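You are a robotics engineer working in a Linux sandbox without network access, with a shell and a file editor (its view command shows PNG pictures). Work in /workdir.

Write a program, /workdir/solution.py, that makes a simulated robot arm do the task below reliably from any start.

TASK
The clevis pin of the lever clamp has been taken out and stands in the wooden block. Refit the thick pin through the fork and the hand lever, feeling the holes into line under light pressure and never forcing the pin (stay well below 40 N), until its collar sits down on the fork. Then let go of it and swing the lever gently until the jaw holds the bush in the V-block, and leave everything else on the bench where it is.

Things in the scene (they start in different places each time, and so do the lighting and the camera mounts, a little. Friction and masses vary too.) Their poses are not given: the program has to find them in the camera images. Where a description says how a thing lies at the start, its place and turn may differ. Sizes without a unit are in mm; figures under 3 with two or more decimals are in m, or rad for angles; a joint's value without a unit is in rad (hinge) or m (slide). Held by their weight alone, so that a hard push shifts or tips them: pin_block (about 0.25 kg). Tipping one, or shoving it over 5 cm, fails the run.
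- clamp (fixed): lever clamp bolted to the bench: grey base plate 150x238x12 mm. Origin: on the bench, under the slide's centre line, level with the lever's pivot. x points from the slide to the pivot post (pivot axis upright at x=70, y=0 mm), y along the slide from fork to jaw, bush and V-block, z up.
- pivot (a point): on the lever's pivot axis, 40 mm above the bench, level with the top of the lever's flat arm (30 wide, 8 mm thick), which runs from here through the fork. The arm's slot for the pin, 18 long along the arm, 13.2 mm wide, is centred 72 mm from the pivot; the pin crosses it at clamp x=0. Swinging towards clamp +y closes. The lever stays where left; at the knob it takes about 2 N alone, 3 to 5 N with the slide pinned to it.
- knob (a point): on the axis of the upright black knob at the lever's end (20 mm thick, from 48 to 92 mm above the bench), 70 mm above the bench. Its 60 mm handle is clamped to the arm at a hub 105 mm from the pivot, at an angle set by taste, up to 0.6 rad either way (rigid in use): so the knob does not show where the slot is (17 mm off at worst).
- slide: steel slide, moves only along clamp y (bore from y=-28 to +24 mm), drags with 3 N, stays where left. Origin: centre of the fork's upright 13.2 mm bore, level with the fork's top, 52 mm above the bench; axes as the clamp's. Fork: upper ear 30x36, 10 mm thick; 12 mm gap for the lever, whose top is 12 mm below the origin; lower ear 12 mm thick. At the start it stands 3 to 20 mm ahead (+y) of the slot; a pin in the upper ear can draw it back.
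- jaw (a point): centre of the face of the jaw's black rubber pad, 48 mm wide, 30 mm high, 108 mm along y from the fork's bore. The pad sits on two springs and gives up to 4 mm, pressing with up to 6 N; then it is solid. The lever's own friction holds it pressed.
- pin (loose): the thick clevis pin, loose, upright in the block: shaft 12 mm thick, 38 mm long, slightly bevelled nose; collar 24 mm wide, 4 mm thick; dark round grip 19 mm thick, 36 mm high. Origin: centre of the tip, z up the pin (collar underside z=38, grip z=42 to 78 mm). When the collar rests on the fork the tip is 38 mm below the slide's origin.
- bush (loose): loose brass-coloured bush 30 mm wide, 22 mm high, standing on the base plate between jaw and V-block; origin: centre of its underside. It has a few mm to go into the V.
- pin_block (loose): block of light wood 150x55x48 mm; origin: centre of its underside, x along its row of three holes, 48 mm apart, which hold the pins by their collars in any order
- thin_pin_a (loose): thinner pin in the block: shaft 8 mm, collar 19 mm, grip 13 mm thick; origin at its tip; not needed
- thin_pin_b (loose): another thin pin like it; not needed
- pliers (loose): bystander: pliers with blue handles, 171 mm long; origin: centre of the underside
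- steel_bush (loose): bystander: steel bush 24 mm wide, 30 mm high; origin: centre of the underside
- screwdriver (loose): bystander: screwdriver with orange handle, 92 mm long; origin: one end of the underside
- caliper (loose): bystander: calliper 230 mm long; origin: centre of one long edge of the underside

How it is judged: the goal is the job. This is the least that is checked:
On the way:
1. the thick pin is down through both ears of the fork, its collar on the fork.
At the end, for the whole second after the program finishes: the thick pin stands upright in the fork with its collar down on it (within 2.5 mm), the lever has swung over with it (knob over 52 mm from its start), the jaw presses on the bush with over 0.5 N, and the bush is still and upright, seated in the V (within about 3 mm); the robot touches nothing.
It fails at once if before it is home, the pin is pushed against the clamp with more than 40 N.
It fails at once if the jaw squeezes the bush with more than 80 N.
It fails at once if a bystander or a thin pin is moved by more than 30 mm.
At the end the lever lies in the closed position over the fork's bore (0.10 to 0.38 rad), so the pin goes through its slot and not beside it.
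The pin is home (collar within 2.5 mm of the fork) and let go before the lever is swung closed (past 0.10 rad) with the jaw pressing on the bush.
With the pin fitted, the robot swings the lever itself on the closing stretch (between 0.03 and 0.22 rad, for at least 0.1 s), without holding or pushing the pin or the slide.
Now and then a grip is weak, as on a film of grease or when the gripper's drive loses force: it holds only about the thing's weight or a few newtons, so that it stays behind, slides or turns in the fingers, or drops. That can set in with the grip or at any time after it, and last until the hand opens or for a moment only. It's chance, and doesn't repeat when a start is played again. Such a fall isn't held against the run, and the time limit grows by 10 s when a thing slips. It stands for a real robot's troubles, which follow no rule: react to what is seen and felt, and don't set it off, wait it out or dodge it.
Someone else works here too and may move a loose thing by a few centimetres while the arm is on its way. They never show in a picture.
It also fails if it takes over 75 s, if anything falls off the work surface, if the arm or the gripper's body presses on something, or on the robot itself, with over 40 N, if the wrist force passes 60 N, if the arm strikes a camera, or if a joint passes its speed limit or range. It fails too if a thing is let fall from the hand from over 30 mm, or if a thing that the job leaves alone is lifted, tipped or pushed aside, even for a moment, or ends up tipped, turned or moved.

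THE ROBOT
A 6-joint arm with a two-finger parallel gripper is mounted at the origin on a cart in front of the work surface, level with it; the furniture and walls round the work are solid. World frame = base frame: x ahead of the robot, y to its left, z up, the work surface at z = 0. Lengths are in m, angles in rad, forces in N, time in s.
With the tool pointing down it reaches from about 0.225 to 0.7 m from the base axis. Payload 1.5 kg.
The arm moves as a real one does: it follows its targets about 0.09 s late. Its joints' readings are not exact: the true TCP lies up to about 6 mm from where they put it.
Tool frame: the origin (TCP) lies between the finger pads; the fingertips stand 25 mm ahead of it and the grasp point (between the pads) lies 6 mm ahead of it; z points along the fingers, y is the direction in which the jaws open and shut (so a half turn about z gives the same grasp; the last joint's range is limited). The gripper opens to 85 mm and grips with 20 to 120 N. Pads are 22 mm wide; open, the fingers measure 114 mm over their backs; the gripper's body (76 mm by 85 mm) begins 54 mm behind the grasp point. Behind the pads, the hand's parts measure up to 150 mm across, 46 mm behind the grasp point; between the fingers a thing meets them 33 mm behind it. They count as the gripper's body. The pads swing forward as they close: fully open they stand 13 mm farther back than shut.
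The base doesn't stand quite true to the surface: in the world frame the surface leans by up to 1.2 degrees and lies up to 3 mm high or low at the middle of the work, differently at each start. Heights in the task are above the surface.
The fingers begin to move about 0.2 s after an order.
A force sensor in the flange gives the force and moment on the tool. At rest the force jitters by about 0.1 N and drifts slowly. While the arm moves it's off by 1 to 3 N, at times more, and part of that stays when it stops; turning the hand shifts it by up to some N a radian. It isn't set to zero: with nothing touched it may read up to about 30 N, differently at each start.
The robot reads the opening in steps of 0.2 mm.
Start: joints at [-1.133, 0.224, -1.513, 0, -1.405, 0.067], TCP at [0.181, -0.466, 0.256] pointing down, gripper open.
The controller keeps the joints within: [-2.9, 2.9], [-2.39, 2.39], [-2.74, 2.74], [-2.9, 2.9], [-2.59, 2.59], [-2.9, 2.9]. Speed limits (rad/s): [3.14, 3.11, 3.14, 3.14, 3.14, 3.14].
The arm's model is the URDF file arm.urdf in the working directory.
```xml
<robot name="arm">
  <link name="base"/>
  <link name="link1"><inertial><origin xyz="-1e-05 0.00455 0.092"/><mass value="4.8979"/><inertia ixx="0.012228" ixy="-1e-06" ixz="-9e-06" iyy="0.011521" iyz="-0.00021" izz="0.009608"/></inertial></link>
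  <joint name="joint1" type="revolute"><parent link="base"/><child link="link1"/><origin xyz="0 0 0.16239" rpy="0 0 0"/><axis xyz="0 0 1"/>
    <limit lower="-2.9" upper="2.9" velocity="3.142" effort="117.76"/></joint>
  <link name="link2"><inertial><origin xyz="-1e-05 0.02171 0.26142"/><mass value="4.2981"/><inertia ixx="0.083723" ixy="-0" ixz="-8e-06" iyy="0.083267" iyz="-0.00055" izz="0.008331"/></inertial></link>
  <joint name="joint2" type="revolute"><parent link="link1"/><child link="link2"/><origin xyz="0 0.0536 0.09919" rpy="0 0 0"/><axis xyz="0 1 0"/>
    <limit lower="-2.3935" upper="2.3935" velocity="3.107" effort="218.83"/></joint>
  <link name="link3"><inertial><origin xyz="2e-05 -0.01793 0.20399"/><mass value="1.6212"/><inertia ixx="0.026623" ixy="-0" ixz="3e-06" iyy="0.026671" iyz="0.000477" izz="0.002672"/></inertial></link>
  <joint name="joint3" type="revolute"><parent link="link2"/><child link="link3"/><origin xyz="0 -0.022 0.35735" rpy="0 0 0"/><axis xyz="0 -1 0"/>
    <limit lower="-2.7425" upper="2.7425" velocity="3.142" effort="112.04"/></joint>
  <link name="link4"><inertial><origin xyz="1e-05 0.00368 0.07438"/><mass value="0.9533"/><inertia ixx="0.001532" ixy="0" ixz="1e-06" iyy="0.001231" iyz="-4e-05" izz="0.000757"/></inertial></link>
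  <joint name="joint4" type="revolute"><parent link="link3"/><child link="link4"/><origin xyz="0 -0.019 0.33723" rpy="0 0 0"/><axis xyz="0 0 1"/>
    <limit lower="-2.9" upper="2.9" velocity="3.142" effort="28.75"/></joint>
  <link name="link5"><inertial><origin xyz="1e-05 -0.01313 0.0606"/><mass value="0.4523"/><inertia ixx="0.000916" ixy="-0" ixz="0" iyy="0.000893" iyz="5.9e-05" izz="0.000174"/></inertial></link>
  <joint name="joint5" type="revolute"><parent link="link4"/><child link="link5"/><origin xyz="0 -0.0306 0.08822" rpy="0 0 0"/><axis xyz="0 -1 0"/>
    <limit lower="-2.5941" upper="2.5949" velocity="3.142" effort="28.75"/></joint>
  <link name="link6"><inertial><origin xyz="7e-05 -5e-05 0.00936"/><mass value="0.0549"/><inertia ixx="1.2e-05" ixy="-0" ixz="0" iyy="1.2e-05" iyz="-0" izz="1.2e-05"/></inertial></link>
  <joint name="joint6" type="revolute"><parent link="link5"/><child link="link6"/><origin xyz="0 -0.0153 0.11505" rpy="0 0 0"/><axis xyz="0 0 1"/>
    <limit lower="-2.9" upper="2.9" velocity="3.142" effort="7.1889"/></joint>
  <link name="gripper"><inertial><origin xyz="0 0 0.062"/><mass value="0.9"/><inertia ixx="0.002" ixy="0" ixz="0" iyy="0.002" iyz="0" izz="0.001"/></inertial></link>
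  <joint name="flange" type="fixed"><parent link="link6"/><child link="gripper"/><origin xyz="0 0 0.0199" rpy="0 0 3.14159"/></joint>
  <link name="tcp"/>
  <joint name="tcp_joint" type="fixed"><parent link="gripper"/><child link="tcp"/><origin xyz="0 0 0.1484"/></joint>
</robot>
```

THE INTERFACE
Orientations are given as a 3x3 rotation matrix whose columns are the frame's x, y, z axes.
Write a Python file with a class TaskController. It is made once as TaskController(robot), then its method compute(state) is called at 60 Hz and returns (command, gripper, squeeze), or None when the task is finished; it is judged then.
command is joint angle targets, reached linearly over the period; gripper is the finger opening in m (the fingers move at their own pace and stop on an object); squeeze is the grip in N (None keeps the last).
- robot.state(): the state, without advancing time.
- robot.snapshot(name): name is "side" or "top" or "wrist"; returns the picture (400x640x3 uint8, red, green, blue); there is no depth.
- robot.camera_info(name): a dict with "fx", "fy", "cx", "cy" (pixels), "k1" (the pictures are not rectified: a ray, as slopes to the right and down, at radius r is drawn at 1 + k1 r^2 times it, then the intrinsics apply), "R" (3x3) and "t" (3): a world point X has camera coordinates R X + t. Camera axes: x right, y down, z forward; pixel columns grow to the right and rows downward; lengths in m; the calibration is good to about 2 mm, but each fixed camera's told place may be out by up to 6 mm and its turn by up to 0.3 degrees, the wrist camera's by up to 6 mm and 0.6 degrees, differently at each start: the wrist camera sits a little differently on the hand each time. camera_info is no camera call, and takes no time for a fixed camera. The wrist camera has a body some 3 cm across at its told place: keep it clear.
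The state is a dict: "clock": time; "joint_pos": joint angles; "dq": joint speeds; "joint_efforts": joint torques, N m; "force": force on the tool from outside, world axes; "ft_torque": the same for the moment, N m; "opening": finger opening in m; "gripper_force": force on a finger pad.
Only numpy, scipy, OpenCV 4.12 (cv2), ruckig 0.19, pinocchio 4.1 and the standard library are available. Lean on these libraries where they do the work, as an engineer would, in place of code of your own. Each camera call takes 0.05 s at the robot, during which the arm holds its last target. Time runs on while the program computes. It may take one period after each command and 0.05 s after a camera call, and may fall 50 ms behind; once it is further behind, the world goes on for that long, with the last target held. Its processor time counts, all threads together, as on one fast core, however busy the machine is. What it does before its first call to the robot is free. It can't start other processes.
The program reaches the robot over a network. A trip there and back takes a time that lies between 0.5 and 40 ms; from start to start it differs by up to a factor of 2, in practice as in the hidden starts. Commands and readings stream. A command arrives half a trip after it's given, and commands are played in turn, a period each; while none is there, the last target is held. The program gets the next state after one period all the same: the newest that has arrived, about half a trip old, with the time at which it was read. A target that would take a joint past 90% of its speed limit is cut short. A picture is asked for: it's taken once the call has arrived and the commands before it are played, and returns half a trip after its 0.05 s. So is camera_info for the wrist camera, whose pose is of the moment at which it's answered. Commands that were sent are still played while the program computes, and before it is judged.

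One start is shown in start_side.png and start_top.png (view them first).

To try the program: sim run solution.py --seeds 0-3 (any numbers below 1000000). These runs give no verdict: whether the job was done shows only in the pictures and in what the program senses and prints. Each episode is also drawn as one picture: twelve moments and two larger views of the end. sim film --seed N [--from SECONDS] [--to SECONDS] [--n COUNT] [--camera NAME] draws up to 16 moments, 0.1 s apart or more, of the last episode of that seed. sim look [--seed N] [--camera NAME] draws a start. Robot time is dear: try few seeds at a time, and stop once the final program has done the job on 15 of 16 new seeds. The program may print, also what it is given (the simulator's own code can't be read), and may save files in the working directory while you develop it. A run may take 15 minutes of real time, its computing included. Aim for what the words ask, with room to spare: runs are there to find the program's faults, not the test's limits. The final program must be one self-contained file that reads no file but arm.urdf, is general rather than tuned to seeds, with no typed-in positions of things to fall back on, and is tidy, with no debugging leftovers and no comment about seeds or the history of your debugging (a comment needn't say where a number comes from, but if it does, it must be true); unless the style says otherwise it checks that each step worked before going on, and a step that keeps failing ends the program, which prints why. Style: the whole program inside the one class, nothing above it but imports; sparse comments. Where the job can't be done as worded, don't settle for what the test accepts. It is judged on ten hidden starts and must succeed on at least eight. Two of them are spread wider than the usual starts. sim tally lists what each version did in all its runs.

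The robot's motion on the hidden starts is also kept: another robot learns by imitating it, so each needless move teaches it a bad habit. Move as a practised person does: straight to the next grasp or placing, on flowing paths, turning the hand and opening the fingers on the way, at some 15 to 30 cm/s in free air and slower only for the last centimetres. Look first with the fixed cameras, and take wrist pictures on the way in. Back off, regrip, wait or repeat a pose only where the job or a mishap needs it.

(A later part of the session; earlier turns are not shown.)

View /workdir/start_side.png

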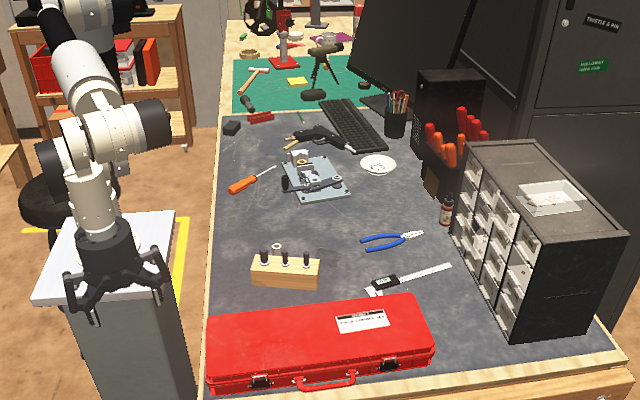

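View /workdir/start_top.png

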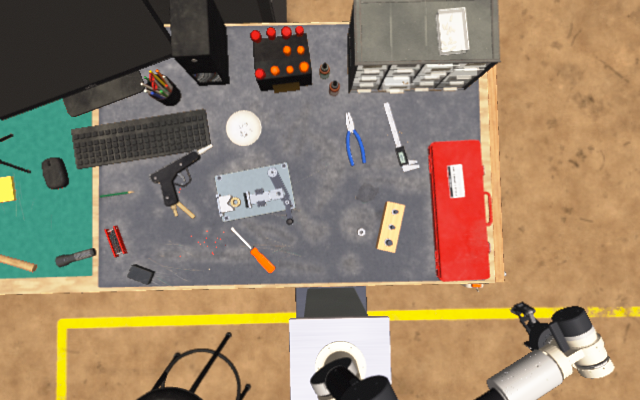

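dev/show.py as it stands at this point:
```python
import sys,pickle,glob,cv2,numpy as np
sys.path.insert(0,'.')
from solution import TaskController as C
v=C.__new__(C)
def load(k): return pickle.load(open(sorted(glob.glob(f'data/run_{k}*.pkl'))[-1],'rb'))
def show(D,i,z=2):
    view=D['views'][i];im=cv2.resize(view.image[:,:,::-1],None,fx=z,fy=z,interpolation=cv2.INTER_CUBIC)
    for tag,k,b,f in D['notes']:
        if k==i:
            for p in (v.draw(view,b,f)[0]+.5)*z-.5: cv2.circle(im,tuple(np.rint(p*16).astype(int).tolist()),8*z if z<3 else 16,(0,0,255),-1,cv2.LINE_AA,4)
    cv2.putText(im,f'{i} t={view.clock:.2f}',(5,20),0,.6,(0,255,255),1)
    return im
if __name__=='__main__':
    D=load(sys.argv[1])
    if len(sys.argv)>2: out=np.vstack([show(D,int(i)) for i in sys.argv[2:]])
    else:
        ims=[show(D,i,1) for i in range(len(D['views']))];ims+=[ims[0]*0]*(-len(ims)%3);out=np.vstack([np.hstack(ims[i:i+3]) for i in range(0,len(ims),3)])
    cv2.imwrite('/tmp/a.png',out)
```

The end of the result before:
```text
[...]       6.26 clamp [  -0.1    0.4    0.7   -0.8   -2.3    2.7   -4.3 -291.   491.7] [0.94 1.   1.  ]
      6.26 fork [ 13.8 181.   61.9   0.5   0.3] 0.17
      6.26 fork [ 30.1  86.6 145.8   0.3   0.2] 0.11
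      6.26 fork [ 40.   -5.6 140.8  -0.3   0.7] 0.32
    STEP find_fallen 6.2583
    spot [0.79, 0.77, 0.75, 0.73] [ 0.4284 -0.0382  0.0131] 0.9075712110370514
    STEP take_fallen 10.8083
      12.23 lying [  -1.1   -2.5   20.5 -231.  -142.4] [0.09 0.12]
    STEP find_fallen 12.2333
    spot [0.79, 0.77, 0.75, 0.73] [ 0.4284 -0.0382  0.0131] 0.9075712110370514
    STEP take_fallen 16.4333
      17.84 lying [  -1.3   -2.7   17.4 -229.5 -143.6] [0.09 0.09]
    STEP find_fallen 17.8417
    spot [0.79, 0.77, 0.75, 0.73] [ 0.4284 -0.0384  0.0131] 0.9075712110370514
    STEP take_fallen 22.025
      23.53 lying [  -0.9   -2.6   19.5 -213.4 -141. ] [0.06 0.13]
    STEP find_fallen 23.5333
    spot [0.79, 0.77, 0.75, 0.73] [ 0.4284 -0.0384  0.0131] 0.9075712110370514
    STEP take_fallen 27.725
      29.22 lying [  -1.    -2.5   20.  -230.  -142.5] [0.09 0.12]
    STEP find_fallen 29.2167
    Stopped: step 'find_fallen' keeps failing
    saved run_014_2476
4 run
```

```bash
cd /workdir; python3 - <<'E'
import sys;sys.path.insert(0,'dev')
from show import *
R=[]
for k in ('014','015','016'):
    D=load(k);i=[n[1] for n in D['notes'] if n[0]=='lying'][0];R.append(np.hstack([show(D,i-1,1),show(D,i,2)[100:500,320:960]]))
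D=load('013');R.append(np.hstack([show(D,len(D['views'])-1,1)]*2))
cv2.imwrite('/tmp/a.png',np.vstack(R))
E
```

View /tmp/a.png

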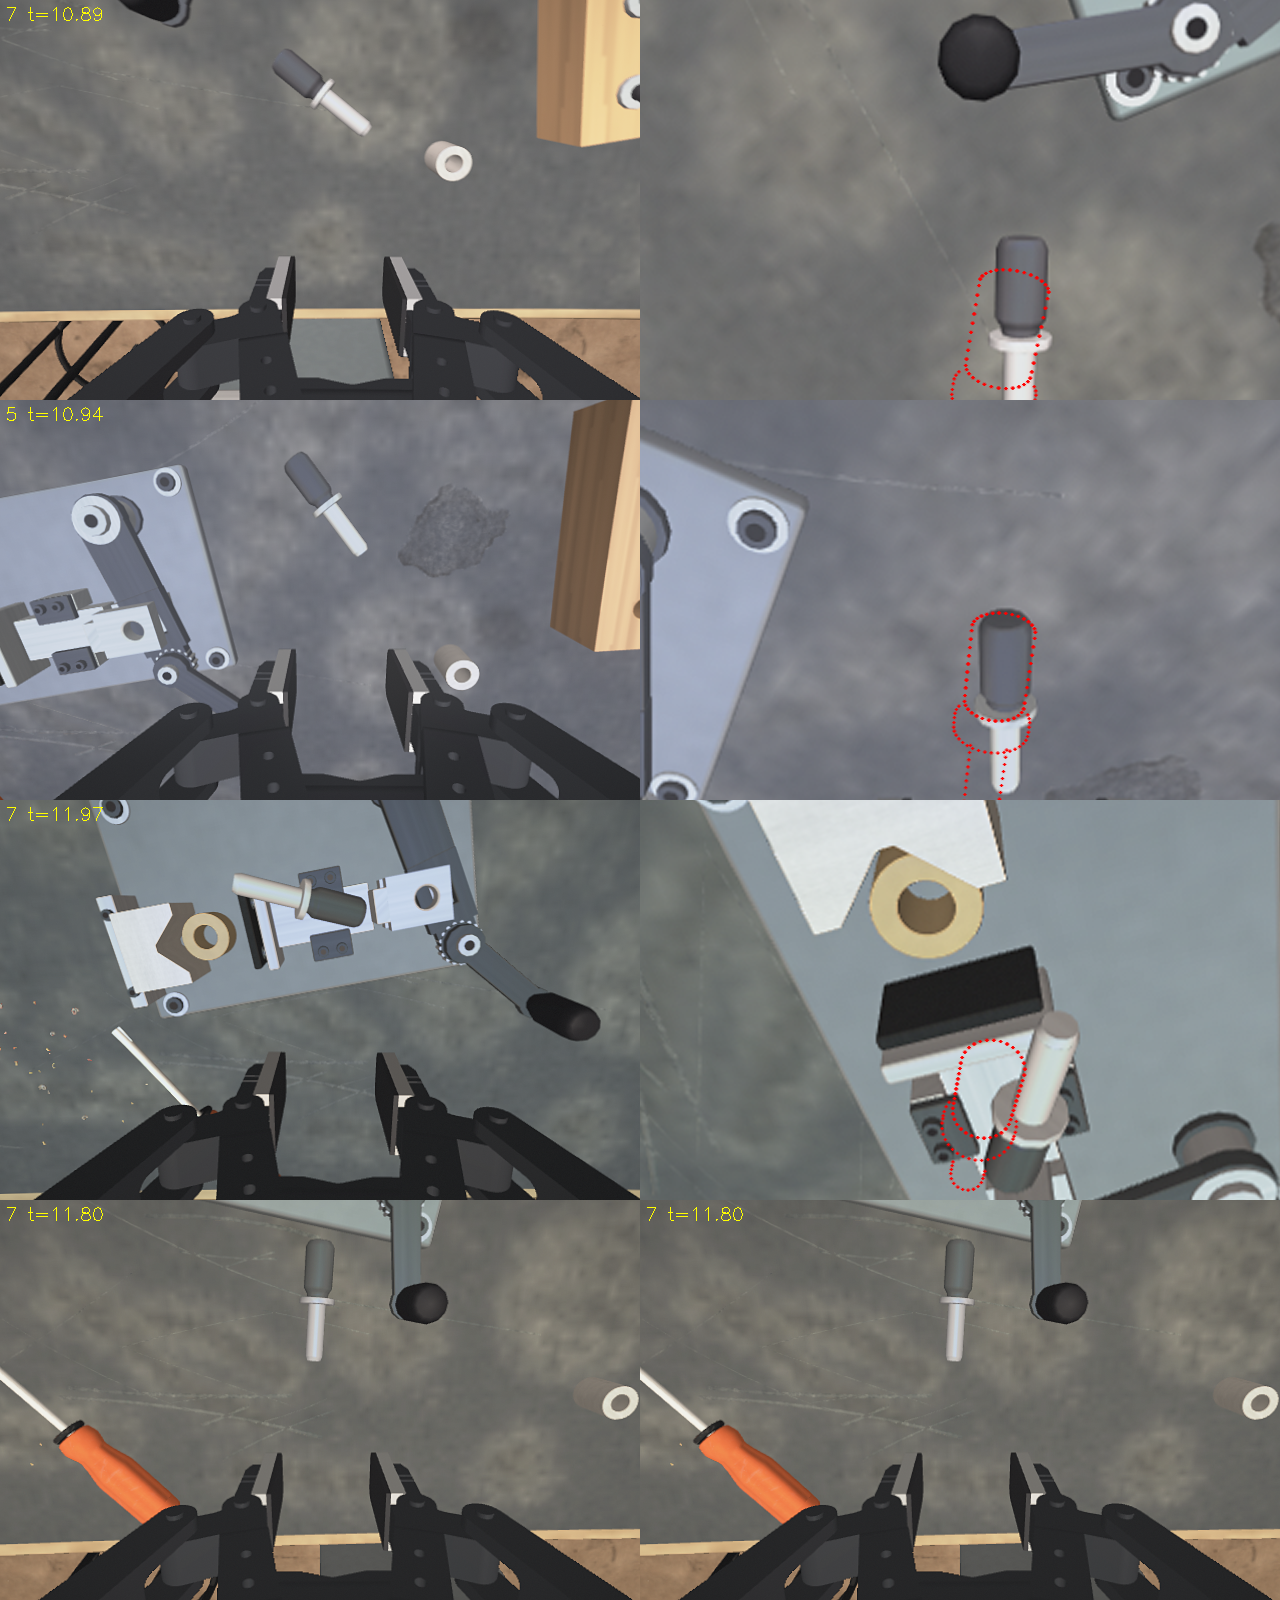

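```bash
cd /workdir; cat > dev/t6.py <<'E'
import sys;sys.path.insert(0,'dev')
from show import *
R=[]
for k,L in (('014',(0.4284,-0.0382,0.0131,.9076)),('015',(0.5612,-0.0096,0.0155,.6283))):
    D=load(k);i=[n[1] for n in D['notes'] if n[0]=='lying'][0];D['notes']=[]
    for j in (i-1,i):
        w=D['views'][j];F=w.from_world@v.pose(*L)@v.LYING;b=v.whole_pin_edges(v.eye(F));D['notes'].append(('x',j,b,[F,F]));print(v.eye(F))
    R.append(np.hstack([show(D,i-1,2)[:600,320:960],show(D,i,2)[100:700,320:960]]))
cv2.imwrite('/tmp/a.png',np.vstack(R))
E
python3 dev/t6.py
```

View /tmp/a.png

```text
[0.25803518 0.00891196 0.04781393]
[ 0.25269183 -0.00675985  0.13515165]
[0.25468764 0.00781187 0.05742184]
[ 0.1990946  -0.00735677  0.22919322]
```

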